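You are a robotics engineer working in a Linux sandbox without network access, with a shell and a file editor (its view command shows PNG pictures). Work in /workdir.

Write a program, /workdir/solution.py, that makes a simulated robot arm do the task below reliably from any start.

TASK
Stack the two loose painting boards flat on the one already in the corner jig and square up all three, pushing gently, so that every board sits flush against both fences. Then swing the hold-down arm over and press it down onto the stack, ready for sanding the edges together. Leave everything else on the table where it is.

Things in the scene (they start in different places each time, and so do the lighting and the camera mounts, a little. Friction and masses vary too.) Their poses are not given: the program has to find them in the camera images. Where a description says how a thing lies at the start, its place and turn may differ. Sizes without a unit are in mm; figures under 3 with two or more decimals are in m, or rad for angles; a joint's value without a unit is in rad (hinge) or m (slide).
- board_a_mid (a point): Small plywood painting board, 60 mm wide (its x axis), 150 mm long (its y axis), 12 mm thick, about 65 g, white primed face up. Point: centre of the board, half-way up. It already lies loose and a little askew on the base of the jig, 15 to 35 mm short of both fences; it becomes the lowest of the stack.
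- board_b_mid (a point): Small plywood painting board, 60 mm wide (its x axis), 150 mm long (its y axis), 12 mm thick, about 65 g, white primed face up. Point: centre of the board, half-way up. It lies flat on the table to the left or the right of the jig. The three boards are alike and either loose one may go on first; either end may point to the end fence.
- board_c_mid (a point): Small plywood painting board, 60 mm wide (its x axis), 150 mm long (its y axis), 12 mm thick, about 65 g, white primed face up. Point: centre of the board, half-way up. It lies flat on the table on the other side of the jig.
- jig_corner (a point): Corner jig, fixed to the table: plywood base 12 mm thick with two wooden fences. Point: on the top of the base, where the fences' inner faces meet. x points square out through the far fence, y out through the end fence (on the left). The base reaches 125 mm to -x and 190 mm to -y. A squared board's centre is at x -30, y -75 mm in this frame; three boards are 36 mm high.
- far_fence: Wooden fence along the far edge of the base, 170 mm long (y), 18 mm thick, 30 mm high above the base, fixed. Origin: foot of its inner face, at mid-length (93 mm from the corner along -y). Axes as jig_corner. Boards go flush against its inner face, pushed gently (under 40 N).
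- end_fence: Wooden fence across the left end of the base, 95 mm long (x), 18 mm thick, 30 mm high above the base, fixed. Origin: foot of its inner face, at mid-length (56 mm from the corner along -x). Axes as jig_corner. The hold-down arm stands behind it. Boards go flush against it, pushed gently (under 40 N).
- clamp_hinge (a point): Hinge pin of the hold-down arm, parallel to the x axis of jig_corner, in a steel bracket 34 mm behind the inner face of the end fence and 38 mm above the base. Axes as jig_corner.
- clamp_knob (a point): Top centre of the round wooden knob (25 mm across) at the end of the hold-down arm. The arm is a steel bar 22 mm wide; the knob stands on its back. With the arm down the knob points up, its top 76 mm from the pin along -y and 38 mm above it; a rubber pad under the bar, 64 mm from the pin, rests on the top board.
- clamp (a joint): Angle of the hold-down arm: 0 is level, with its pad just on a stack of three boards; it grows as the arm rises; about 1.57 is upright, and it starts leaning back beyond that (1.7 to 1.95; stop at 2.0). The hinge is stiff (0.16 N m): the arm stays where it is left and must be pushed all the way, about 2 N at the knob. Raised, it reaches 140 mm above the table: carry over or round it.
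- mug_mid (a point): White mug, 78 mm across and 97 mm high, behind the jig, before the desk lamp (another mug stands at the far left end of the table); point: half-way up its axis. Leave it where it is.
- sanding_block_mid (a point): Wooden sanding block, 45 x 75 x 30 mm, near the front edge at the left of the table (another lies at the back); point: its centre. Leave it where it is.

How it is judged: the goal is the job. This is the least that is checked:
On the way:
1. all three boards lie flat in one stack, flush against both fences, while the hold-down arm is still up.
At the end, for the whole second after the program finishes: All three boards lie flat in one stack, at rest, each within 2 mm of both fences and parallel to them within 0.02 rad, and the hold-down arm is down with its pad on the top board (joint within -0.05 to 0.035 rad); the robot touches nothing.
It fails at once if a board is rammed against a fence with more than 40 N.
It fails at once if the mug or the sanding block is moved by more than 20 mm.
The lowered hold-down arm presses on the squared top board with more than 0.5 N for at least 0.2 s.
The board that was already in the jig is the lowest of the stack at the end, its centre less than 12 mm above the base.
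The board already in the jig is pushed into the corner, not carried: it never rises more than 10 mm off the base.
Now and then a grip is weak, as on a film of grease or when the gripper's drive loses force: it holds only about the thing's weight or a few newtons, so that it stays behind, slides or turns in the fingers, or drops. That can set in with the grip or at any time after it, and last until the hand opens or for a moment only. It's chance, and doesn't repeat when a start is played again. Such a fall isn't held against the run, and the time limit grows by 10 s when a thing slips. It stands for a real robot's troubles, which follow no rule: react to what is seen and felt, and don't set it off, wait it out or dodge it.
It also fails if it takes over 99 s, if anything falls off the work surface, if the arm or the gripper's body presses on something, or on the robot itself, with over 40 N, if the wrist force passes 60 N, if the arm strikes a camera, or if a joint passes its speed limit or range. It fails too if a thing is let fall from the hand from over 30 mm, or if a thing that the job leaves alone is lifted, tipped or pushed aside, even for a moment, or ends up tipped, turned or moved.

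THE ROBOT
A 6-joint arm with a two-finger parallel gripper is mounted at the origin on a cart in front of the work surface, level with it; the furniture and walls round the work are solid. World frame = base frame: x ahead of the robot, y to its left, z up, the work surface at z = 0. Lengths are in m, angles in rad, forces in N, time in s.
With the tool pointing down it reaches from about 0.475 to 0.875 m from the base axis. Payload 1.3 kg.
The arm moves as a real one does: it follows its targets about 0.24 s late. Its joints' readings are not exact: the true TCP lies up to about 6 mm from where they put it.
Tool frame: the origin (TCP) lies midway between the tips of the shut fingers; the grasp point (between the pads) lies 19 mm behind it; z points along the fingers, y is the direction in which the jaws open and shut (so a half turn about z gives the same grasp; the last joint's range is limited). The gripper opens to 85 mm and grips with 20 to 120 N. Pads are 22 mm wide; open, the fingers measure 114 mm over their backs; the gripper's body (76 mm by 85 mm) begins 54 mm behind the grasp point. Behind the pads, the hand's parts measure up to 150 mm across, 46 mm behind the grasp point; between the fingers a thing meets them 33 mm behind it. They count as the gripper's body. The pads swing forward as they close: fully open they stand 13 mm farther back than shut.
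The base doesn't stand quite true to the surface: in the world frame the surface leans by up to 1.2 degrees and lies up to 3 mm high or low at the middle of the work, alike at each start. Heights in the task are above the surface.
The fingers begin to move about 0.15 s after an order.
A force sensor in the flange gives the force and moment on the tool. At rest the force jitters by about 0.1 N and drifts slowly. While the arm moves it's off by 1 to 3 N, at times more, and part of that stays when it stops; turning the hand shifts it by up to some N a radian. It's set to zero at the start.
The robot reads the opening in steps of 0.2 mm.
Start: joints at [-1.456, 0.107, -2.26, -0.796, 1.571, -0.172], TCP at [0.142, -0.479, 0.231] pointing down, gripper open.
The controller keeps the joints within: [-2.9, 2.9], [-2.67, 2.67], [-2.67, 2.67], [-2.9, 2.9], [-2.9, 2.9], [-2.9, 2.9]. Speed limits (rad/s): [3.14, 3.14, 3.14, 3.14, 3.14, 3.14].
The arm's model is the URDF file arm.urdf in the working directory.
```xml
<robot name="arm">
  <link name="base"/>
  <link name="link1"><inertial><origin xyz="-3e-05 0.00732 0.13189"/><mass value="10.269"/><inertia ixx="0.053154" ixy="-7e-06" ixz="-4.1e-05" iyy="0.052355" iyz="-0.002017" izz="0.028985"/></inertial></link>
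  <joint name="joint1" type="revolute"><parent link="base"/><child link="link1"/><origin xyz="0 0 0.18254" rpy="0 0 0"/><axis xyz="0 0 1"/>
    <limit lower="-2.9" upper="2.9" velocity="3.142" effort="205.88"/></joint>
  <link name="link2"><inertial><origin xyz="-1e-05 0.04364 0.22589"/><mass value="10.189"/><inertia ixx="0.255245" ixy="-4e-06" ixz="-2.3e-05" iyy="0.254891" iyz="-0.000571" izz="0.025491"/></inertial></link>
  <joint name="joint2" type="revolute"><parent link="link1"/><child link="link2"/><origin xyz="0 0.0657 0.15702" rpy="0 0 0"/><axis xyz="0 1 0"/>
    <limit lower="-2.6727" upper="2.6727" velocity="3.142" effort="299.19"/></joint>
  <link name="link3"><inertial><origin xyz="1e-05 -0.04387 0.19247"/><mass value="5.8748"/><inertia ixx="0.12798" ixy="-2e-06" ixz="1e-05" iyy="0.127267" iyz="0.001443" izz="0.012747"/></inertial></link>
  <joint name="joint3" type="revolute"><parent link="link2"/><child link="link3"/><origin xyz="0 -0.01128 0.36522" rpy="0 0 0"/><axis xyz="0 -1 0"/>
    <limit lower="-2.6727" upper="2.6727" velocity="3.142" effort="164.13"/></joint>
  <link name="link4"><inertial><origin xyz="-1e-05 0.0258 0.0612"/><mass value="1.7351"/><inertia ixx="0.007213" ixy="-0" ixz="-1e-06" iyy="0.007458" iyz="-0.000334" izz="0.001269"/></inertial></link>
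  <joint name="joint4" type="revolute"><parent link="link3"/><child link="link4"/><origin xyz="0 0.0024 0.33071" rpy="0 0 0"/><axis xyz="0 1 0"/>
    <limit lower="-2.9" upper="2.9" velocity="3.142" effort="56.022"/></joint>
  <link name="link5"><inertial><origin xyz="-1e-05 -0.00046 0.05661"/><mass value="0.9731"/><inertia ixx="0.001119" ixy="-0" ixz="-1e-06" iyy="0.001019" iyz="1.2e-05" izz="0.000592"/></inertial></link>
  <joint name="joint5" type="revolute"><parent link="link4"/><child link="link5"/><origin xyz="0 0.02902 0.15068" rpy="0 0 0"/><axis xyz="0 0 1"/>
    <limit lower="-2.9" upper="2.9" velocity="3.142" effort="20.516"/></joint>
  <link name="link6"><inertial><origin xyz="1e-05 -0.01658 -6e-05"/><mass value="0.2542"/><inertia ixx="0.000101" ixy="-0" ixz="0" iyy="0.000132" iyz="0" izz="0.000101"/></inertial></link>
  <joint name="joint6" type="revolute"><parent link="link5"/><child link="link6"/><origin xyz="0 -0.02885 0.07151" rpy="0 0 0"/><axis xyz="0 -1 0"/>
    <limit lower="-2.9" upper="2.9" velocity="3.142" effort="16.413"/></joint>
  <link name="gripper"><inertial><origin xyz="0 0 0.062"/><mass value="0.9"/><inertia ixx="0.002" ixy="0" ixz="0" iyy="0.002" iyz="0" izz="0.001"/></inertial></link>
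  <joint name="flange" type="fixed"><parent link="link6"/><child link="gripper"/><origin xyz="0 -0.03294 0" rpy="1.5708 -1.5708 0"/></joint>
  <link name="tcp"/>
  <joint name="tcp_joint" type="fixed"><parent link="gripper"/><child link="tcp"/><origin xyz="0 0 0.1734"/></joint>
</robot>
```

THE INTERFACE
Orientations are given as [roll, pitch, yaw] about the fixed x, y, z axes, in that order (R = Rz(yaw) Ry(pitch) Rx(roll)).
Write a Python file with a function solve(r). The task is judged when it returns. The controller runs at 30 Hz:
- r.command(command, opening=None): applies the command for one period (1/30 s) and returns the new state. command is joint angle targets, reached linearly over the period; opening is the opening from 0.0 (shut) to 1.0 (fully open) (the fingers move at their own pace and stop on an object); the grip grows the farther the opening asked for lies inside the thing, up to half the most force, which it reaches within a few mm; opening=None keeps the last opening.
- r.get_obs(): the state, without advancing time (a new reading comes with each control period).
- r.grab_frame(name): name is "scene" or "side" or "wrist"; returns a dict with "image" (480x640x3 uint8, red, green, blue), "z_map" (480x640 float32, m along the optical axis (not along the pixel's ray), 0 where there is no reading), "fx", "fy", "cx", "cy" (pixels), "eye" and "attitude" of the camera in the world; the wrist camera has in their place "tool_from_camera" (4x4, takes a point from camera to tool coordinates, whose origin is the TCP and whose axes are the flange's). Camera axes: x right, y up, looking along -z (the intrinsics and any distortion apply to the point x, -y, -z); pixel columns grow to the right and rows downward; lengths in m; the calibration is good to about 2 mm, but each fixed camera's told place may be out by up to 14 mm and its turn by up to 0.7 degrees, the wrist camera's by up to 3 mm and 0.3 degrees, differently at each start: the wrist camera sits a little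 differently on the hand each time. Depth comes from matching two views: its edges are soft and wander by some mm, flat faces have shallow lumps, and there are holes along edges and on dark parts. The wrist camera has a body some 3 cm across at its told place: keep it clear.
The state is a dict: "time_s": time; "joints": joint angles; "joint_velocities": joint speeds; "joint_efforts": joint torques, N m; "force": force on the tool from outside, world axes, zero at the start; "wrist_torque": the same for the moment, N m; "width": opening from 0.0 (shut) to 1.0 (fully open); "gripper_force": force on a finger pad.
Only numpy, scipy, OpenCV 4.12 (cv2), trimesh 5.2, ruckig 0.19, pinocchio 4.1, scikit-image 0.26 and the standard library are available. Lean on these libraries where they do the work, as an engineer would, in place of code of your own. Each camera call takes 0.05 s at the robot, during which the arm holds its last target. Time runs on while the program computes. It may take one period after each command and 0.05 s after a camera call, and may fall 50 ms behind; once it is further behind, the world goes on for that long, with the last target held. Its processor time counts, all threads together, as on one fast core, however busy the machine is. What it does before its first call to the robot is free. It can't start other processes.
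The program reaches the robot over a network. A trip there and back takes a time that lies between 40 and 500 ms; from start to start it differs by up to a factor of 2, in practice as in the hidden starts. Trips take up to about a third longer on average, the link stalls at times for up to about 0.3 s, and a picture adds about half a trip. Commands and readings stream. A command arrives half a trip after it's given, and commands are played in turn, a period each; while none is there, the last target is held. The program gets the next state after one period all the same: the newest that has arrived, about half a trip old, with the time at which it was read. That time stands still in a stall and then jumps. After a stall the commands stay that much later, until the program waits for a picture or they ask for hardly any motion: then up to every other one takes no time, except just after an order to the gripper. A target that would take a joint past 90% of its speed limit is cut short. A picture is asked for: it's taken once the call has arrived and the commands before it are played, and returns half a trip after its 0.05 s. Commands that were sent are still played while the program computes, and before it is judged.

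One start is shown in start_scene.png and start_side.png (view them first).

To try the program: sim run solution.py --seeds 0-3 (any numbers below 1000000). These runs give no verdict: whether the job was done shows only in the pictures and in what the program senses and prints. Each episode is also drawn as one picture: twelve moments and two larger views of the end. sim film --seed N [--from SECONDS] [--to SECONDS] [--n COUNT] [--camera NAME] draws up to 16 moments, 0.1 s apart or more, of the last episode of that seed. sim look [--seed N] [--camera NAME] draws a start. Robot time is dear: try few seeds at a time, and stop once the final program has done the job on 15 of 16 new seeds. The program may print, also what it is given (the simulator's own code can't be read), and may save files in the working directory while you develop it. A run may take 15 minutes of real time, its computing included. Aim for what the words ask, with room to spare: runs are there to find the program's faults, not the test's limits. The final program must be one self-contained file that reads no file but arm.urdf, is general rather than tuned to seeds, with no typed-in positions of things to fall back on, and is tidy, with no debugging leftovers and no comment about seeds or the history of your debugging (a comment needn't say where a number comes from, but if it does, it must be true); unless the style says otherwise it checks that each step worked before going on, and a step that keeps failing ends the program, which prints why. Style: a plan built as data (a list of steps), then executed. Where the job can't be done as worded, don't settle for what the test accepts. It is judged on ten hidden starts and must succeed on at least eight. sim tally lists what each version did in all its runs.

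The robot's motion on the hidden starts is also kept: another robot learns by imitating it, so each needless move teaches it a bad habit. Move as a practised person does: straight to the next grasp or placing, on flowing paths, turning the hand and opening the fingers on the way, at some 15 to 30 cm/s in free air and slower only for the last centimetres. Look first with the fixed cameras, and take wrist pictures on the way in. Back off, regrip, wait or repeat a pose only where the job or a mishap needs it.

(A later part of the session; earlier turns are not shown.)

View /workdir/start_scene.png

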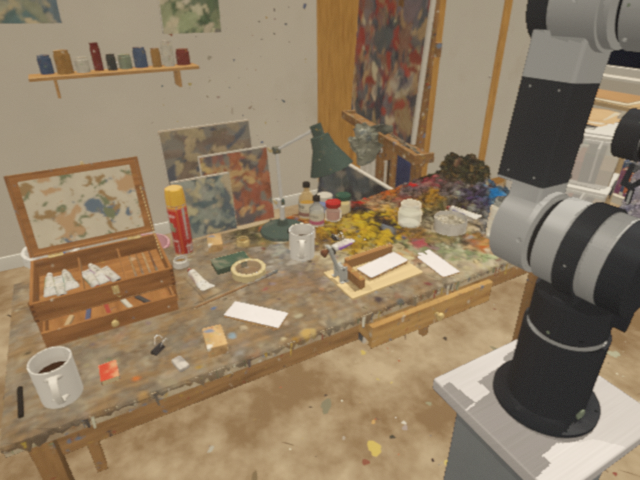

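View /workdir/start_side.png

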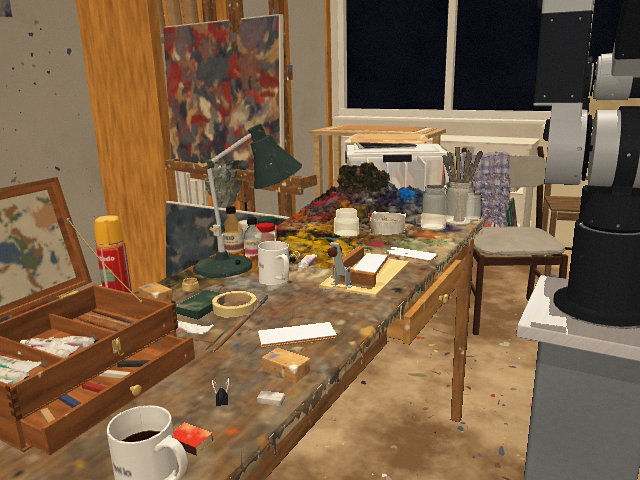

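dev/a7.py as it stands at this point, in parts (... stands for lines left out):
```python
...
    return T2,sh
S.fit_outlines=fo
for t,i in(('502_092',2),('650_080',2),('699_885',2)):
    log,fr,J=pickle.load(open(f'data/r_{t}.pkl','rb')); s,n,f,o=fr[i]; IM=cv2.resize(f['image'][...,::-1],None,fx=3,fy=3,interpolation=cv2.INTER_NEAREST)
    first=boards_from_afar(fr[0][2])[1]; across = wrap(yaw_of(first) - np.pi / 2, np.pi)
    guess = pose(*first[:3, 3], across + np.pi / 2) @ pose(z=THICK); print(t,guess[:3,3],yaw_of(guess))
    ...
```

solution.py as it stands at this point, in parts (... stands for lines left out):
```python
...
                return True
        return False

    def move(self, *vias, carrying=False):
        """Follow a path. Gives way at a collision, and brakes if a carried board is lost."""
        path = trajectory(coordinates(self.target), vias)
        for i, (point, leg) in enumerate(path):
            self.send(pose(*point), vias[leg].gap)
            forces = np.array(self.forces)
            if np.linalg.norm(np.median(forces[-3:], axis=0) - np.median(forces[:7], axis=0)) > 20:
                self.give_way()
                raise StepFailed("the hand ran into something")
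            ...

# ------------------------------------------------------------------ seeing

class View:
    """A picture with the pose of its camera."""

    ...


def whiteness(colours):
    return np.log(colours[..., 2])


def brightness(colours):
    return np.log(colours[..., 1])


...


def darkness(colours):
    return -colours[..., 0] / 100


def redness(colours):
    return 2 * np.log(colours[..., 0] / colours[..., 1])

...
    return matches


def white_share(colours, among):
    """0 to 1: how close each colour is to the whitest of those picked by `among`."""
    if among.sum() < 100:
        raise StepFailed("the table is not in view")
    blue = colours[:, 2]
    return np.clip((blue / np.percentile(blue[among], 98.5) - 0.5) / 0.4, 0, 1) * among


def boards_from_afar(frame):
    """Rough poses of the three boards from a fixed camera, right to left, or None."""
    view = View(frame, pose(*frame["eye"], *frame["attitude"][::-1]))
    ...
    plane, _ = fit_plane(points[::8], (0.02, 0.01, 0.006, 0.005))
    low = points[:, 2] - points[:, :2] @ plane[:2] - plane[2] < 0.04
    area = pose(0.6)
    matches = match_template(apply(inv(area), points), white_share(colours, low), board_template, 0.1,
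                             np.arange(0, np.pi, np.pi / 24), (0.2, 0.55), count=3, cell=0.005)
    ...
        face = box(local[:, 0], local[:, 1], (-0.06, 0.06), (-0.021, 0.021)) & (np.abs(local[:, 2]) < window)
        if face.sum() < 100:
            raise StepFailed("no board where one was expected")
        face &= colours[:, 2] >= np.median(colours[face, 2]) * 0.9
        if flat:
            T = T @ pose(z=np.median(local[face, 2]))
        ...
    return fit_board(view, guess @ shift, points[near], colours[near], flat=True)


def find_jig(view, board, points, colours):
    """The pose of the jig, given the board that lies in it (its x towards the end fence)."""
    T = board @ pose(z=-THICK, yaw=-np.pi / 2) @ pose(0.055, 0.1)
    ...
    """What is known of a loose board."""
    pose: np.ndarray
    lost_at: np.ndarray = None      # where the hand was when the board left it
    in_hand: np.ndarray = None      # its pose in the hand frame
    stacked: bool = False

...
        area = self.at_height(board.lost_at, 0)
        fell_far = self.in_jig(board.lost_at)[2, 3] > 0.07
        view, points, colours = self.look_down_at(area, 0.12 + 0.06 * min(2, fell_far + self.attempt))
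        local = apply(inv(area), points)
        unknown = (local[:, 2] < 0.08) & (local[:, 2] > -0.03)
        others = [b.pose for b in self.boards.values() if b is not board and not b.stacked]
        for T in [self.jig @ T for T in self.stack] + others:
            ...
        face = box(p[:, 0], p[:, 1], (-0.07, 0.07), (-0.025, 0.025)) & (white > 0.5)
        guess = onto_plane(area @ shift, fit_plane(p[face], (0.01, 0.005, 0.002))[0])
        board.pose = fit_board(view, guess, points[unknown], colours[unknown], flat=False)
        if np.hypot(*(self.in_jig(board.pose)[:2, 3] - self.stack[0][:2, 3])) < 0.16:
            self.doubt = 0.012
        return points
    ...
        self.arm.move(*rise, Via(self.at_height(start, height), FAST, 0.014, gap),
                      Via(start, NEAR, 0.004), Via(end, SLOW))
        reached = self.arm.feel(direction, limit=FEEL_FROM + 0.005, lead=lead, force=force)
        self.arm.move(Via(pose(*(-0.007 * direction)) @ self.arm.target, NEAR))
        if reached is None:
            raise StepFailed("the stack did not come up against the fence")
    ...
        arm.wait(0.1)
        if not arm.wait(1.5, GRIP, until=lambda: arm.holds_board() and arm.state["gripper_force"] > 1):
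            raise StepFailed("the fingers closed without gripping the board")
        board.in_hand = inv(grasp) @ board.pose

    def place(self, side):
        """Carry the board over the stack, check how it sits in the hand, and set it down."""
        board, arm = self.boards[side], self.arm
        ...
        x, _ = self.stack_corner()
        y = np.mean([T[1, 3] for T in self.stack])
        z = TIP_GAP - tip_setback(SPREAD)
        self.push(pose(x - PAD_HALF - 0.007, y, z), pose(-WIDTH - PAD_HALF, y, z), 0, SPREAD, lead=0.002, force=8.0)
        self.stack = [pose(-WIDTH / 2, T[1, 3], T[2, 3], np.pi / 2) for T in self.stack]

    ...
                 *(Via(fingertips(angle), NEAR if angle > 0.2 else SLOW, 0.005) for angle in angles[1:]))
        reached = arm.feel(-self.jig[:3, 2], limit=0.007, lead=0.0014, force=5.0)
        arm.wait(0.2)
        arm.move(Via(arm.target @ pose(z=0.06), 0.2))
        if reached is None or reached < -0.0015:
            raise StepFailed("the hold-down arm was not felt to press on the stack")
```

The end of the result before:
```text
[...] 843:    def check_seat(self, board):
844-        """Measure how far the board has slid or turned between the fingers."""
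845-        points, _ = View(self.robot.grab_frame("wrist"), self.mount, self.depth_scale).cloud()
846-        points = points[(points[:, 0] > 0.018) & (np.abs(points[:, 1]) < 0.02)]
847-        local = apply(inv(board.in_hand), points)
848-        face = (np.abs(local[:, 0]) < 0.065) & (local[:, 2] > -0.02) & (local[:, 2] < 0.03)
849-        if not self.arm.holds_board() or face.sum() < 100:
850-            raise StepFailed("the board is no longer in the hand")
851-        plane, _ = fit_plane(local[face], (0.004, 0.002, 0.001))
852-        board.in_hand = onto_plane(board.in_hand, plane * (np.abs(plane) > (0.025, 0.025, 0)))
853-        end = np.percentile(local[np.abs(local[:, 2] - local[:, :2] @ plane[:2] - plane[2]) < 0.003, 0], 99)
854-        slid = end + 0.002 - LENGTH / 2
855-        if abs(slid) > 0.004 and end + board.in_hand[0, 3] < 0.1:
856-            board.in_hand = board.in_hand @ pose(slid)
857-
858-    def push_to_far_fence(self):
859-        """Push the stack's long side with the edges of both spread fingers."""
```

```bash
cd /workdir; python - <<'E'
exec(open('dev/ed.py').read())
rep("""        board.in_hand = inv(grasp) @ board.pose
""","""        in_hand = inv(grasp) @ board.pose
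        board.in_hand = in_hand if in_hand[0, 0] > 0 else in_hand @ pose(yaw=np.pi)
""")
rep("# its pose in the hand frame","# its pose in the hand frame, x towards the camera")
rep('''    def move(self, *vias, carrying=False):
        """Follow a path. Gives way at a collision, and brakes if a carried board is lost."""''','''    def move(self, *vias, carrying=False, guarded=True):
        """Follow a path. Gives way at a collision if guarded, and brakes if a carried board is lost."""''')
rep("            if np.linalg.norm(np.median(forces[-3:]","            if guarded and np.linalg.norm(np.median(forces[-3:]")
rep("@ self.arm.target, NEAR))","@ self.arm.target, NEAR), guarded=False)")
rep("pose(z=0.06), 0.2))","pose(z=0.06), 0.2), guarded=False)")
rep("lead=0.002, force=8.0","lead=0.0017, force=7.0")
between("def white_share(","def boards_from_afar",'''def paleness(colours, among, channel=BLUE):
    """0 to 1: how close each colour is, in one channel, to the palest of those picked by `among`."""
    if among.sum() < 100:
        raise StepFailed("the table is not in view")
    level = colours[:, channel]
    return np.clip((level / np.percentile(level[among], 98.5) - 0.5) / 0.4, 0, 1) * among


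''')
s=s.replace("white_share(","paleness(")
rep("class View:","RED, GREEN, BLUE = range(3)\n\n\nclass View:")
s=s.replace("colours[..., 0]","colours[..., RED]").replace("colours[..., 1]","colours[..., GREEN]").replace("colours[..., 2]","colours[..., BLUE]").replace("colours[:, 2]","colours[:, BLUE]").replace("colours[face, 2]","colours[face, BLUE]")
between("def find_jig(","def find_jig(",'''def find_fallen(view, area, points, colours, free, channel):
    """The pose of a board that lies anyhow round the level pose `area`, among the `free` points."""
    local = apply(inv(area), points)
    pale = paleness(colours, free, channel)
    (score, shift), = match_template(local, pale, board_template, 0.1, np.arange(0, np.pi, np.pi / 36),
                                     (0.15, 0.18), cell=0.004)
    if score < 0.25:
        raise StepFailed("the fallen board is not in view")
    local = apply(inv(shift), local)
    face = box(local[:, 0], local[:, 1], (-0.07, 0.07), (-0.025, 0.025)) & (pale > 0.5)
    guess = onto_plane(area @ shift, fit_plane(local[face], (0.01, 0.005, 0.002))[0])
    return fit_board(view, guess, points[free], colours[free], flat=False)


''')
between("        local = apply(inv(area), points)\n        unknown","        if np.hypot(*(self.in_jig(board.pose)",'''        x, y, z = apply(inv(self.jig), points).T
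        free = (np.abs(z - 0.025) < 0.055) & ~(box(x, y, (BASE_X - 0.005, 0.025), (BASE_Y - 0.005, 0.065)) & (z < 0.004))
        others = [b.pose for b in self.boards.values() if b is not board and not b.stacked]
        for T in [self.jig @ T for T in self.stack] + others:
            x, y, z = apply(inv(T), points).T
            free &= ~(box(x, y, (-0.085, 0.085), (-0.04, 0.04)) & (z < 0.005))
        try:
            board.pose = find_fallen(view, area, points, colours, free, BLUE)
        except StepFailed:          # it may lie with its bare wood up
            board.pose = find_fallen(view, area, points, colours, free, GREEN)
''')
save()
E
cat > dev/a10.py <<'E'
exec(open('dev/a8.py').read().split("for fn in")[0])
ims=[]
for t,i,side in(('831_169',4,'left'),('831_169',5,'left'),('841_142',5,'left'),('503_229',4,'left')):
    log,fr,J=pickle.load(open(f'data/r_{t}.pkl','rb')); job=Job(R(),m); job.mount=J['mount']; job.first=boards_from_afar(fr[0][2])[1]
    job.arm.move=lambda *a,**k:None
    def pic(k): s,n,f,o=fr[k]; job.arm.picture=lambda:(f,arm.hand_at(o['joints']-0.12*o['joint_velocities']))
    pic(2); job.locate_jig(); pic(i); b=Board(np.eye(4),job.arm.picture()[1]@pose(.025)); SH.clear()
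    try: job.search(b); print(t,job.in_jig(b.pose)[:3,3]*1000,tilt_of(job.in_jig(b.pose)),SH)
    except StepFailed as e: print(e,SH); continue
    v=job.look()[0]; im=fr[i][2]['image'][...,::-1].copy()
    for u in v.project(apply(b.pose,BOARD_EDGES.points)): cv2.circle(im,tuple(np.rint(u).astype(int)),0,(255,0,0))
    ims.append(im)
cv2.imwrite('pics/fr2.png',np.hstack(ims[:3]))
E
python dev/a10.py; cat solution.py
```

View /workdir/pics/fr2.png

```text
the board's outline is not clear [np.float64(0.25)]
831_169 [-69.55 120.21   5.15] 0.08789676436233325 [np.float64(0.45)]
841_142 [-75.64 178.12  -0.35] 0.0029139617780423355 [np.float64(1.0)]
503_229 [ -32.06 -102.57   23.86] 0.006615047521149828 [np.float64(0.77)]
"""Stack two painting boards on the one in the corner jig, square them up and clamp them.

The job is the list PLAN at the end of this file; solve() executes it step by step.

Poses are 4x4 matrices, lengths are in m. The frames used:
  hand   origin at the TCP, x towards the wrist camera, y across the jaws, z up the fingers
  board  origin in the middle of the white face, x along the board, z up
  jig    the task's jig_corner
"""
from collections import deque, namedtuple
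from dataclasses import dataclass
from itertools import product

import cv2
import numpy as np
import pinocchio as pin
from scipy.interpolate import CubicHermiteSpline
from scipy.ndimage import gaussian_filter1d
from scipy.optimize import least_squares

# The things.
LENGTH, WIDTH, THICK = 0.150, 0.060, 0.012
BASE_X, BASE_Y = -0.125, -0.190
FENCE_THICK, FENCE_HIGH = 0.018, 0.030
FAR_FENCE_Y, END_FENCE_X = (-0.178, -0.008), (-0.1035, -0.0085)
HINGE_Y, HINGE_Z = 0.034, 0.038
KNOB_ALONG, KNOB_ABOVE, KNOB_RADIUS = 0.076, 0.038, 0.0125
CLAMP_TOP, CLAMP_BACK = 0.128, 0.100       # how high and how far along y the raised arm can reach
CLAMP_STOP = 2.0

# The robot.
DT = 1 / 30
STROKE = 0.085
PAD_HALF = 0.011
WRIST_RANGE = 2.75
PICTURE_AGE = 0.1                         # s by which a picture is older than the next reading

# How it moves.
FAST, NEAR, SLOW = 0.28, 0.10, 0.035      # m/s: free air, close to things, pushing
ACCEL = 0.9
TURN_ARM = 0.16                           # m of path that a turn of one radian counts for
OPEN, GRIP, RELEASE, SPREAD = 0.072, 0.055, 0.068, 0.060
TIP_GAP = 0.003                           # fingertips above the surface a board lies on
OVER_CLAMP = CLAMP_TOP + 0.028            # height above the base that clears the raised arm
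AMPLE_ROOM = 0.008                        # round the hand at a grasp
STACK_X = -0.054                          # leaves room for a finger at the far fence
FEEL_FROM = 0.0022                        # feeling starts this far before an expected contact


class StepFailed(Exception):
    """A step did not have its effect."""


# ------------------------------------------------------------------ geometry

def pose(x=0.0, y=0.0, z=0.0, yaw=0.0, pitch=0.0, roll=0.0):
    T = np.eye(4)
    T[:3, :3] = pin.rpy.rpyToMatrix(float(roll), float(pitch), float(yaw))
    T[:3, 3] = x, y, z
    return T


def apply(T, points):
    return np.asarray(points) @ T[:3, :3].T + T[:3, 3]


inv = np.linalg.inv
FLIP = pose(roll=np.pi)                   # between the tool frame and the hand frame


def wrap(angle, period=2 * np.pi):
    return (angle + period / 2) % period - period / 2


def yaw_of(T):
    return np.arctan2(T[1, 0], T[0, 0])


def tilt_of(T):
    return np.arccos(np.clip(T[2, 2], -1, 1))


def wrist_turn(T):
    """About the angle of the last joint, negated, when the hand is at T."""
    return wrap(yaw_of(T) - np.arctan2(T[1, 3], T[0, 3]) + 0.11)


def coordinates(T):
    """The arguments of pose() for a hand pose, with the yaw that the last joint can reach."""
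    roll, pitch, _ = pin.rpy.matrixToRpy(T[:3, :3])
    yaw = np.arctan2(T[1, 3], T[0, 3]) - 0.11 + wrist_turn(T)
    return np.r_[T[:3, 3], yaw, pitch, roll]


def tip_setback(gap):
    """How far the fingertips stand behind the TCP with the jaws `gap` apart."""
    return 0.0572 - np.sqrt(0.0575 ** 2 - (gap / 2 - 0.0055) ** 2)


def grid(xs, ys, z, step=0.004):
    X, Y = np.meshgrid(*(np.linspace(a, b, int(abs(b - a) / step) + 2) for a, b in (xs, ys)))
    return np.c_[X.ravel(), Y.ravel(), np.full(X.size, z)]


def fit_plane(points, tolerances):
    """Coefficients of z = a x + b y + c, and which points agree with them."""
    A = np.c_[points[:, :2], np.ones(len(points))]
    keep = np.ones(len(points), bool)
    for tolerance in tolerances:
        if keep.sum() < 30:
            raise StepFailed("too few depth readings on a flat face")
        plane = np.linalg.lstsq(A[keep], points[keep, 2], rcond=None)[0]
        keep = np.abs(points[:, 2] - A @ plane) < tolerance
    return plane, keep


def onto_plane(T, plane):
    return T @ pose(z=plane[2], pitch=-np.arctan(plane[0]), roll=np.arctan(plane[1]))


# ------------------------------------------------------------------ the arm

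Via = namedtuple("Via", "pose speed blend gap", defaults=(FAST, 0.0, None))
Via.__doc__ = "A waypoint: the speed up to it, its corner's radius, the jaw gap on the way to it."


def trajectory(start, vias):
    """Hand coordinates and via index for each period of a path with rounded corners."""
    scale = np.r_[1, 1, 1, [TURN_ARM] * 3]
    corners = [start * scale] + [coordinates(via.pose) * scale for via in vias]
    points, legs = [corners[0]], [0]
    for i, via in enumerate(vias):
        before, corner = corners[i], corners[i + 1]
        after = corners[min(i + 2, len(vias))]
        into, out = np.linalg.norm(corner - before), np.linalg.norm(after - corner)
        radius = min(via.blend, np.linalg.norm(corner - points[-1]), 0.6 * out)
        entry = corner + (before - corner) * radius / max(into, 1e-9)
        count = int(np.linalg.norm(entry - points[-1]) / 0.001) + 2
        points += list(np.linspace(points[-1], entry, count + 1)[1:])
        legs += [i] * count
        if radius > 0:
            leave = corner + (after - corner) * radius / out
            for t in np.linspace(0, 1, int(radius / 0.0005) + 3)[1:]:
                points.append((1 - t) ** 2 * entry + 2 * t * (1 - t) * corner + t * t * leave)
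                legs.append(i + (t > 0.5))
    points, legs = np.array(points), np.array(legs)
    distinct = np.r_[True, np.linalg.norm(np.diff(points, axis=0), axis=1) > 1e-7]
    points, legs = points[distinct], legs[distinct]
    if len(points) < 3:
        return [(corners[-1] / scale, len(vias) - 1)]

    steps = np.linalg.norm(np.diff(points, axis=0), axis=1)
    bend = np.linalg.norm(np.diff(np.diff(points, axis=0) / steps[:, None], axis=0), axis=1)
    speed = np.array([via.speed for via in vias])[legs]
    speed[1:-1] = np.minimum(speed[1:-1], np.sqrt(1.5 * ACCEL * steps[1:] / (bend + 1e-9)))
    speed[0] = speed[-1] = 0
    for i, step in enumerate(steps):
        speed[i + 1] = min(speed[i + 1], np.sqrt(speed[i] ** 2 + 2 * ACCEL * step))
    for i, step in reversed(list(enumerate(steps))):
        speed[i] = min(speed[i], np.sqrt(speed[i + 1] ** 2 + 2 * ACCEL * step))
    times = np.r_[0, np.cumsum(2 * steps / (speed[1:] + speed[:-1]))]
    ticks = np.arange(-DT, times[-1] + 3 * DT, DT)
    index = gaussian_filter1d(np.interp(ticks, times, np.r_[0, np.cumsum(steps)]), 1.2, mode="nearest")
    index = np.interp(index, np.r_[0, np.cumsum(steps)], np.arange(len(points)))
    index[-1] = len(points) - 1
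    path = np.column_stack([np.interp(index, np.arange(len(points)), c) for c in points.T]) / scale
    return list(zip(path, legs[np.ceil(index).astype(int)]))


class Arm:
    """Streams hand poses to the robot and watches what it feels."""

    def __init__(self, robot, model):
        self.robot, self.model, self.data = robot, model, model.createData()
        self.tcp = model.getFrameId("tcp")
        self.state = robot.get_obs()
        self.joints = np.array(self.state["joints"])
        self.target = self.hand_at(self.joints)
        self.forces = deque([self.state["force"]], maxlen=15)
        self.last_held = self.target      # where the hand last was with a board in it

    def hand_at(self, joints):
        pin.framesForwardKinematics(self.model, self.data, np.asarray(joints))
        return self.data.oMf[self.tcp].homogeneous @ FLIP

    @property
    def hand(self):
        return self.hand_at(self.state["joints"])

    @property
    def gap(self):
        return self.state["width"] * STROKE

    def holds_board(self):
        return GRIP + 0.0012 < self.gap < WIDTH + 0.003

    def send(self, target, gap=None):
        joints = self.joints.copy()
        for _ in range(8):
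            T = self.hand_at(joints)
            error = np.r_[target[:3, 3] - T[:3, 3], pin.log3(target[:3, :3] @ T[:3, :3].T)]
            if np.abs(error).max() < 1e-6:
                break
            J = pin.computeFrameJacobian(self.model, self.data, joints, self.tcp, pin.LOCAL_WORLD_ALIGNED)
            joints += np.linalg.solve(J, error)
        if (np.abs(joints) > self.model.upperPositionLimit - 0.03).any() or np.abs(joints - self.joints).max() > 0.15:
            raise StepFailed("the pose is out of the arm's reach")
        self.joints, self.target = joints, target
        self.state = self.robot.command(joints, None if gap is None else gap / STROKE)
        self.forces.append(self.state["force"])
        if self.holds_board():
            self.last_held = self.hand

    def wait(self, seconds, gap=None, until=None):
        for _ in range(round(seconds / DT)):
            self.send(self.target, gap)
            if until and until():
                return True
        return False

    def move(self, *vias, carrying=False, guarded=True):
        """Follow a path. Gives way at a collision if guarded, and brakes if a carried board is lost."""
        path = trajectory(coordinates(self.target), vias)
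        for i, (point, leg) in enumerate(path):
            self.send(pose(*point), vias[leg].gap)
            forces = np.array(self.forces)
            if guarded and np.linalg.norm(np.median(forces[-3:], axis=0) - np.median(forces[:7], axis=0)) > 20:
                self.give_way()
                raise StepFailed("the hand ran into something")
            if carrying and not self.holds_board():
                self.brake([p for p, _ in path[i:]])
                raise StepFailed("the board slipped out of the fingers")

    def brake(self, path):
        for k in np.cumsum(np.linspace(1, 0, 9)[1:]):
            self.send(pose(*(np.interp(k, np.arange(len(path)), c) for c in np.transpose(path))))

    def give_way(self):
        """Take the target back to where the hand was last felt to be."""
        for point in np.linspace(coordinates(self.target), coordinates(self.hand), 7)[1:]:
            self.send(pose(*point))
        self.wait(0.5)

    def feel(self, direction, limit, lead, force):
        """Creep along `direction` until the hand stands against a rise of `force`.

        The target stays within `lead` of the hand (a little more as time passes), which bounds the
        contact force however late the readings come. Returns the distance covered, or None at `limit`.
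        """
        start, free = self.target.copy(), np.median(self.forces, axis=0)
        sent, track = 0.0, deque(maxlen=4)
        for seconds in np.arange(0, 4, DT):
            reached = (self.hand[:3, 3] - start[:3, 3]) @ direction
            track.append((self.state["time_s"], reached))
            pushing = (free - self.state["force"]) @ direction
            crawling = reached - track[0][1] <= 0.003 * (track[-1][0] - track[0][0])
            if pushing > force and (crawling or pushing > 3 * force):
                return reached
            if reached > limit:
                break
            sent = np.clip(reached + lead * max(1, 0.6 + 0.3 * seconds), sent, sent + 0.005 * DT)
            self.send(pose(*(direction * sent)) @ start)
        return None

    def picture(self):
        """A wrist frame and the hand's pose when it was taken, as the hand comes to rest."""
        self.wait(1.0, until=lambda: np.abs(self.hand - self.target)[:3, 3].max() < 0.003
                  and np.abs(self.state["joint_velocities"]).max() < 0.08)
        before = self.state
        frame = self.robot.grab_frame("wrist")
        after = self.state = self.robot.get_obs()
        times, joints, speeds = ([before[key], after[key]] for key in ("time_s", "joints", "joint_velocities"))
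        if times[1] - times[0] < PICTURE_AGE:
            return frame, self.hand
        return frame, self.hand_at(CubicHermiteSpline(times, joints, speeds)(times[1] - PICTURE_AGE))


# ------------------------------------------------------------------ seeing

RED, GREEN, BLUE = range(3)


class View:
    """A picture with the pose of its camera."""

    def __init__(self, frame, camera, depth_scale=1.0):
        self.frame, self.camera, self.from_world = frame, camera, inv(camera)
        self.image = frame["image"].astype(np.float32) + 8
        self.depth = frame["z_map"] * np.float32(depth_scale)

    def project(self, points):
        p, f = apply(self.from_world, points), self.frame
        return np.stack([f["cx"] - f["fx"] * p[..., 0] / p[..., 2],
                         f["cy"] + f["fy"] * p[..., 1] / p[..., 2]], axis=-1)

    def colours(self, pixels):
        return cv2.remap(self.image, pixels.astype(np.float32), None, cv2.INTER_LINEAR,
                         borderMode=cv2.BORDER_REPLICATE)

    def cloud(self, stride=3, nearest=0.0):
        """Points and their colours, leaving out what is nearer than `nearest` and its blurred rim."""
        f = self.frame
        depth = self.depth[::stride, ::stride]
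        near = cv2.dilate(((depth > 0) & (depth < nearest)).astype(np.uint8), np.ones((7, 7)))
        v, u = np.nonzero((depth > 0) & (near == 0))
        v, u = v * stride, u * stride
        rays = np.c_[(u - f["cx"]) / f["fx"], (f["cy"] - v) / f["fy"], -np.ones(len(u))]
        return apply(self.camera, rays * self.depth[v, u, None]), self.image[v, u]


def whiteness(colours):
    return np.log(colours[..., BLUE])


def brightness(colours):
    return np.log(colours[..., GREEN])


def dimness(colours):
    return -brightness(colours)


def darkness(colours):
    return -colours[..., RED] / 100


def redness(colours):
    return 2 * np.log(colours[..., RED] / colours[..., GREEN])


class Outline:
    """Straight edges (from, to, outward direction) across which `feature` falls."""

    def __init__(self, feature, edges, step=0.002):
        self.feature = feature
        points, along, outward = [], [], []
        for a, b, out in edges:
            length = np.linalg.norm(np.subtract(b, a))
            count = max(12, int(length / step))
            points += list(np.linspace(a, b, count))
            along += [np.subtract(b, a) / length] * count
            outward += [out] * count
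        self.points, self.along, self.outward = np.array(points), np.array(along), np.array(outward)

    def pixels(self, view, T):
        """Where the edge points fall in the picture, and their outward normals there."""
        at = view.project(apply(T, self.points))
        normal = (view.project(apply(T, self.points + 1e-4 * self.along)) - at)[:, ::-1] * [1, -1]
        out = view.project(apply(T, self.points + 1e-4 * self.outward)) - at
        normal *= np.sign(np.sum(normal * out, axis=1, keepdims=True))
        return at, normal / np.linalg.norm(normal, axis=1, keepdims=True)
< truncated lines 356-690 >
...se(offset, 0, TIP_GAP + shallow - THICK, end)
            if abs(wrist_turn(tips)) < WRIST_RANGE:
                yaw = coordinates(tips)[3]
                turning = abs(yaw - coordinates(self.arm.target)[3]) + abs(abs(yaw - yaw_of(self.jig)) - np.pi / 2)
                options.append((0.04 * abs(offset) + shallow + 0.0005 * turning, tips))
        best = (-np.inf, None, None)
        for cost, tips in sorted(options, key=lambda option: option[0]):
            if AMPLE_ROOM - cost > best[0]:
                room = clearance(tips, obstacles)
                best = max(best, (min(room, AMPLE_ROOM) - cost, tips, room), key=lambda option: option[0])
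        return best[1:]

    def search(self, board):
        """Find a board that has left the hand, from above the place where it did."""
        area = self.at_height(board.lost_at, 0)
        fell_far = self.in_jig(board.lost_at)[2, 3] > 0.07
        view, points, colours = self.look_down_at(area, 0.12 + 0.06 * min(2, fell_far + self.attempt))
        x, y, z = apply(inv(self.jig), points).T
        free = (np.abs(z - 0.025) < 0.055) & ~(box(x, y, (BASE_X - 0.005, 0.025), (BASE_Y - 0.005, 0.065)) & (z < 0.004))
        others = [b.pose for b in self.boards.values() if b is not board and not b.stacked]
        for T in [self.jig @ T for T in self.stack] + others:
            x, y, z = apply(inv(T), points).T
            free &= ~(box(x, y, (-0.085, 0.085), (-0.04, 0.04)) & (z < 0.005))
        try:
            board.pose = find_fallen(view, area, points, colours, free, BLUE)
        except StepFailed:          # it may lie with its bare wood up
            board.pose = find_fallen(view, area, points, colours, free, GREEN)
        if np.hypot(*(self.in_jig(board.pose)[:2, 3] - self.stack[0][:2, 3])) < 0.16:
            self.doubt = 0.012
        return points

    def lies_on_stack(self, T):
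        """Whether a board lies on the stack well enough for the pushes to square it."""
        local = self.in_jig(T)
        return (tilt_of(local) < 0.025 and abs(local[2, 3] - THICK * (len(self.stack) + 1)) < 0.004
                and abs(wrap(yaw_of(local) - np.pi / 2, np.pi)) < 0.2
                and np.abs(local[:2, 3] - self.stack[0][:2, 3]).max() < 0.022)

    def stack_corner(self):
        """The least x and y of any stacked board."""
        corners = [(x * LENGTH / 2, y * WIDTH / 2, 0) for x in (1, -1) for y in (1, -1)]
        return np.vstack([apply(T, corners) for T in self.stack]).min(axis=0)[:2] - self.doubt

    def push(self, start, end, axis, gap, lead, force):
        """Come down at `start` and push along an axis of the jig until the fence is felt, about at `end`.

        The fingers rise a little as they push, so that their grip on the edges adds no load.
        """
        direction = self.jig[:3, axis]
        start, end = self.jig @ start, pose(*(-FEEL_FROM * direction)) @ self.jig @ end @ pose(z=0.0012)
        height = 3 * THICK + 0.016
        here = self.in_jig(self.arm.target)[2, 3]
        rise = [Via(self.at_height(self.arm.target, height), NEAR, 0.012)] if here < height else []
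        self.arm.move(*rise, Via(self.at_height(start, height), FAST, 0.014, gap),
                      Via(start, NEAR, 0.004), Via(end, SLOW))
        reached = self.arm.feel(direction, limit=FEEL_FROM + 0.005, lead=lead, force=force)
        self.arm.move(Via(pose(*(-0.007 * direction)) @ self.arm.target, NEAR), guarded=False)
        if reached is None:
            raise StepFailed("the stack did not come up against the fence")

    # Steps.

    def survey(self):
        """Find the boards with a fixed camera, and the wrist camera's seat from the fingertips."""
        for camera in ("scene", "side"):
            found = boards_from_afar(self.robot.grab_frame(camera))
            if found:
                break
        else:
            raise StepFailed("three boards are not to be seen")
        self.boards = {"right": Board(found[0]), "left": Board(found[2])}
        self.first = found[1]
        frame = self.robot.grab_frame("wrist")
        told = FLIP @ frame["tool_from_camera"]
        tips, share = fit_outlines(View(frame, told), np.eye(4), [OPEN_TIPS], ("x", "y", "z"), (12, 6, 3))
        self.mount = inv(tips) @ told if share > 0.7 and np.abs(tips[:3, 3]).max() < 0.006 else told

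    def locate_jig(self):
        """Swing in over the jig and measure it, the board in it and the hold-down arm.

        The board's known size also sets the scale of the wrist camera's depth.
        """
        across = wrap(yaw_of(self.first) - np.pi / 2, np.pi)
        guess = pose(*self.first[:3, 3], across + np.pi / 2) @ pose(z=THICK)
        above = pose(*guess[:2, 3], 0.18, across) @ pose(-0.045, 0.04 - 0.015 * self.attempt)
        a, b = coordinates(self.arm.target), coordinates(above)
        middle = (a + b) / 2
        middle[:2] *= (np.hypot(*a[:2]) + np.hypot(*b[:2])) / 2 / np.hypot(*middle[:2]) * 1.04
        swing = [Via(pose(*middle), FAST, 0.25)] if np.linalg.norm(a[:2] - b[:2]) > 0.2 else []
        self.arm.move(*swing, Via(above, gap=OPEN))
        view, points, colours = self.look()
        by_depth = find_board(view, guess, points, colours)
        board, _ = fit_outlines(view, by_depth, [BOARD_EDGES], ("x", "y", "z", "yaw"), (3, 2))
        eye = view.camera[:3, 3]
        scale = np.clip((eye[2] - board[2, 3]) / (eye[2] - by_depth[2, 3]), 0.985, 1.015)
        self.depth_scale *= scale
        points = eye + (points - eye) * scale
        self.first = board @ pose(z=-THICK)
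        self.jig = find_jig(view, board, points, colours)
        board = self.in_jig(board)
        self.stack = [pose(*board[:2, 3], THICK, yaw_of(board))]
        self.clamp_x = find_clamp(apply(inv(self.jig), points))

    def pick(self, side):
        """Look at a loose board on the way in, come down round it and grip it."""
        board, arm = self.boards[side], self.arm
        if board.in_hand is not None:
            return
        if board.lost_at is None:
            guess = self.at_height(board.pose, 0)
            tips, _ = self.choose_grasp(guess, self.fixtures())
            board.lost_at = guess @ pose(yaw=yaw_of(tips) - yaw_of(guess))
            view, points, colours = self.look_down_at(board.lost_at, 0.11)
            board.pose = find_board(view, guess, points, colours)
        else:
            points = self.search(board)
            if self.lies_on_stack(board.pose):
                board.stacked = True
                self.stack.append(self.in_jig(board.pose))
                return
        tall = points[apply(inv(board.pose), points)[:, 2] > 0.009]
        tips, room = self.choose_grasp(board.pose, np.vstack([self.fixtures(), tall]))
        board.lost_at = tips
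        if room < -0.001 or tilt_of(tips) > 0.6:
            raise StepFailed("the fingers have no room at the board")
        grasp = tips @ pose(z=-tip_setback(WIDTH))
        approach = grasp @ pose(z=0.04)
        turning = abs(coordinates(grasp)[3] - coordinates(arm.target)[3]) > 0.5
        far = np.linalg.norm((approach - arm.target)[:2, 3]) > 0.045
        height = self.in_jig(arm.target)[2, 3] - (0 if turning or far else 0.03)
        arm.move(Via(self.at_height(approach, self.safe_height(arm.target, approach, height) if far else height),
                     FAST, 0.03, OPEN),
                 Via(approach, FAST, 0.02), Via(grasp @ pose(z=0.02), FAST, 0.005), Via(grasp, 0.07))
        arm.wait(0.1)
        if not arm.wait(1.5, GRIP, until=lambda: arm.holds_board() and arm.state["gripper_force"] > 1):
            raise StepFailed("the fingers closed without gripping the board")
        in_hand = inv(grasp) @ board.pose
        board.in_hand = in_hand if in_hand[0, 0] > 0 else in_hand @ pose(yaw=np.pi)

    def place(self, side):
        """Carry the board over the stack, check how it sits in the hand, and set it down."""
        board, arm = self.boards[side], self.arm
        if board.stacked:
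            return
        lowest, top = self.stack[0], THICK * (len(self.stack) + 1)
        spot = pose(min(STACK_X, (STACK_X + lowest[0, 3]) / 2), lowest[1, 3], top)
        spot = min((self.jig @ spot @ pose(yaw=yaw) for yaw in (np.pi / 2, -np.pi / 2)),
                   key=lambda T: abs(coordinates(T @ inv(board.in_hand))[3] - coordinates(arm.target)[3]))
        above = spot @ pose(z=0.022) @ inv(board.in_hand)
        over_stack = False
        try:
            lift = self.lift(board)
            arm.move(*lift, *self.way_over(lift[-1].pose, above), carrying=True)
            over_stack = True
            self.check_seat(board)
            arm.move(Via(spot @ pose(z=FEEL_FROM) @ inv(board.in_hand), 0.06), carrying=True)
            reached = arm.feel(-self.jig[:3, 2], limit=FEEL_FROM + 0.004, lead=0.0012, force=2.5)
            if reached is None or not arm.holds_board():
                raise StepFailed("the board was not felt to come down on the stack")
        except StepFailed:
            if over_stack or not arm.holds_board():
                board.lost_at, board.in_hand = arm.last_held, None
                arm.wait(0.25 if over_stack else DT, RELEASE)
            raise
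        arm.send(arm.target @ pose(z=0.0008), RELEASE)
        if not arm.wait(1.5, until=lambda: arm.gap > WIDTH + 0.002):
            raise StepFailed("the fingers did not open")
        board.stacked = True
        self.stack.append(self.in_jig(spot))

    def check_seat(self, board):
        """Measure how far the board has slid or turned between the fingers."""
        points, _ = View(self.robot.grab_frame("wrist"), self.mount, self.depth_scale).cloud()
        points = points[(points[:, 0] > 0.018) & (np.abs(points[:, 1]) < 0.02)]
        local = apply(inv(board.in_hand), points)
        face = (np.abs(local[:, 0]) < 0.065) & (local[:, 2] > -0.02) & (local[:, 2] < 0.03)
        if not self.arm.holds_board() or face.sum() < 100:
            raise StepFailed("the board is no longer in the hand")
        plane, _ = fit_plane(local[face], (0.004, 0.002, 0.001))
        board.in_hand = onto_plane(board.in_hand, plane * (np.abs(plane) > (0.025, 0.025, 0)))
        end = np.percentile(local[np.abs(local[:, 2] - local[:, :2] @ plane[:2] - plane[2]) < 0.003, 0], 99)
        slid = end + 0.002 - LENGTH / 2
        if abs(slid) > 0.004 and end + board.in_hand[0, 3] < 0.1:
            board.in_hand = board.in_hand @ pose(slid)

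    def push_to_far_fence(self):
        """Push the stack's long side with the edges of both spread fingers."""
        x, _ = self.stack_corner()
        y = np.mean([T[1, 3] for T in self.stack])
        z = TIP_GAP - tip_setback(SPREAD)
        self.push(pose(x - PAD_HALF - 0.007, y, z), pose(-WIDTH - PAD_HALF, y, z), 0, SPREAD, lead=0.0017, force=7.0)
        self.stack = [pose(-WIDTH / 2, T[1, 3], T[2, 3], np.pi / 2) for T in self.stack]

    def push_to_end_fence(self):
        """Push the stack's end with the shut fingers, off centre and slantwise so that it hugs the far fence."""
        _, y = self.stack_corner()
        self.push(pose(-0.039, y - PAD_HALF - 0.009, TIP_GAP, -np.pi / 2),
                  pose(-0.038, -LENGTH - PAD_HALF, TIP_GAP, -np.pi / 2), 1, 0.0, lead=0.0034, force=6.0)
        self.stack = [pose(-WIDTH / 2, -LENGTH / 2, T[2, 3], np.pi / 2) for T in self.stack]

    def check_stack(self):
        """On the way to the clamp, see that the top board is flush and none sticks out below it."""
        above = self.jig @ pose(-0.08, -0.095, 0.13, -np.pi / 2)
        self.arm.move(Via(self.at_height(self.arm.target, 0.075), FAST, 0.03), Via(above))
        view, points, colours = self.look()
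        top = fit_board(view, self.jig @ self.stack[-1], points, colours, flat=True)
        jig, share = fit_outlines(view, self.jig, [FENCE_BACKS, BASE_RIM], reaches=(5, 2))
        local = inv(jig if share > 0.25 else self.jig) @ top
        self.stack[-1], self.doubt = local, 0.004
        if abs(local[2, 3] - 3 * THICK) > 0.004:
            raise StepFailed("the stack is not three boards high")
        gaps = -local[:2, 3] - (WIDTH / 2, LENGTH / 2)
        if gaps.max() > 0.0018 or abs(yaw_of(local) - np.pi / 2) > 0.015:
            raise StepFailed("the top board is not flush with the fences")
        if sticks_out(view, top):
            raise StepFailed("a lower board sticks out of the stack")

    def lower_clamp(self):
        """Get behind the knob, lead it over with the shut fingertips and press it home."""
        def fingertips(angle):
            y, z = knob_top(angle)
            y -= 0.008 * np.clip((0.6 - angle) / 0.5, 0, 1)
            z -= 0.005 * np.clip((angle - 1.0) / 0.5, 0, 1)
            return self.jig @ pose(self.clamp_x, y + PAD_HALF, z, -np.pi / 2)

        arm, angles = self.arm, np.linspace(CLAMP_STOP + 0.12, 0.0012 / KNOB_ALONG, 16)
        behind = fingertips(angles[0])
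        passing = self.jig @ pose(self.clamp_x, 0.0, OVER_CLAMP - 0.005, -np.pi / 2)
        arm.move(Via(passing, FAST, 0.05, 0.0), Via(self.at_height(behind, OVER_CLAMP - 0.005), FAST, 0.025),
                 Via(behind, 0.15, 0.006),
                 *(Via(fingertips(angle), NEAR if angle > 0.2 else SLOW, 0.005) for angle in angles[1:]))
        reached = arm.feel(-self.jig[:3, 2], limit=0.007, lead=0.0014, force=5.0)
        arm.wait(0.2)
        arm.move(Via(arm.target @ pose(z=0.06), 0.2), guarded=False)
        if reached is None or reached < -0.0015:
            raise StepFailed("the hold-down arm was not felt to press on the stack")


Step = namedtuple("Step", "name action args retry_from", defaults=((), None))
TRIES = 4

PLAN = [
    Step("survey the table", Job.survey),
    Step("locate the jig", Job.locate_jig),
    Step("pick the left board", Job.pick, ("left",)),
    Step("stack the left board", Job.place, ("left",), "pick the left board"),
    Step("pick the right board", Job.pick, ("right",)),
    Step("stack the right board", Job.place, ("right",), "pick the right board"),
    Step("push to the far fence", Job.push_to_far_fence),
    Step("push to the end fence", Job.push_to_end_fence),
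    Step("check the stack", Job.check_stack, (), "push to the far fence"),
    Step("lower the clamp", Job.lower_clamp),
]


def solve(r):
    job = Job(r, pin.buildModelFromUrdf("arm.urdf"))
    names = [step.name for step in PLAN]
    failures = dict.fromkeys(names, 0)
    index = 0
    while index < len(PLAN):
        step = PLAN[index]
        job.attempt = failures[step.name]
        try:
            step.action(job, *step.args)
            index += 1
        except StepFailed as reason:
            failures[step.name] += 1
            if failures[step.name] == TRIES:
                print(f"Stopped: could not {step.name} in {TRIES} tries: {reason}.")
                return
            print(f"Could not {step.name}: {reason}. Trying again.")
            index = names.index(step.retry_from or step.name)
    print("Done: the stack is square and clamped.")
```

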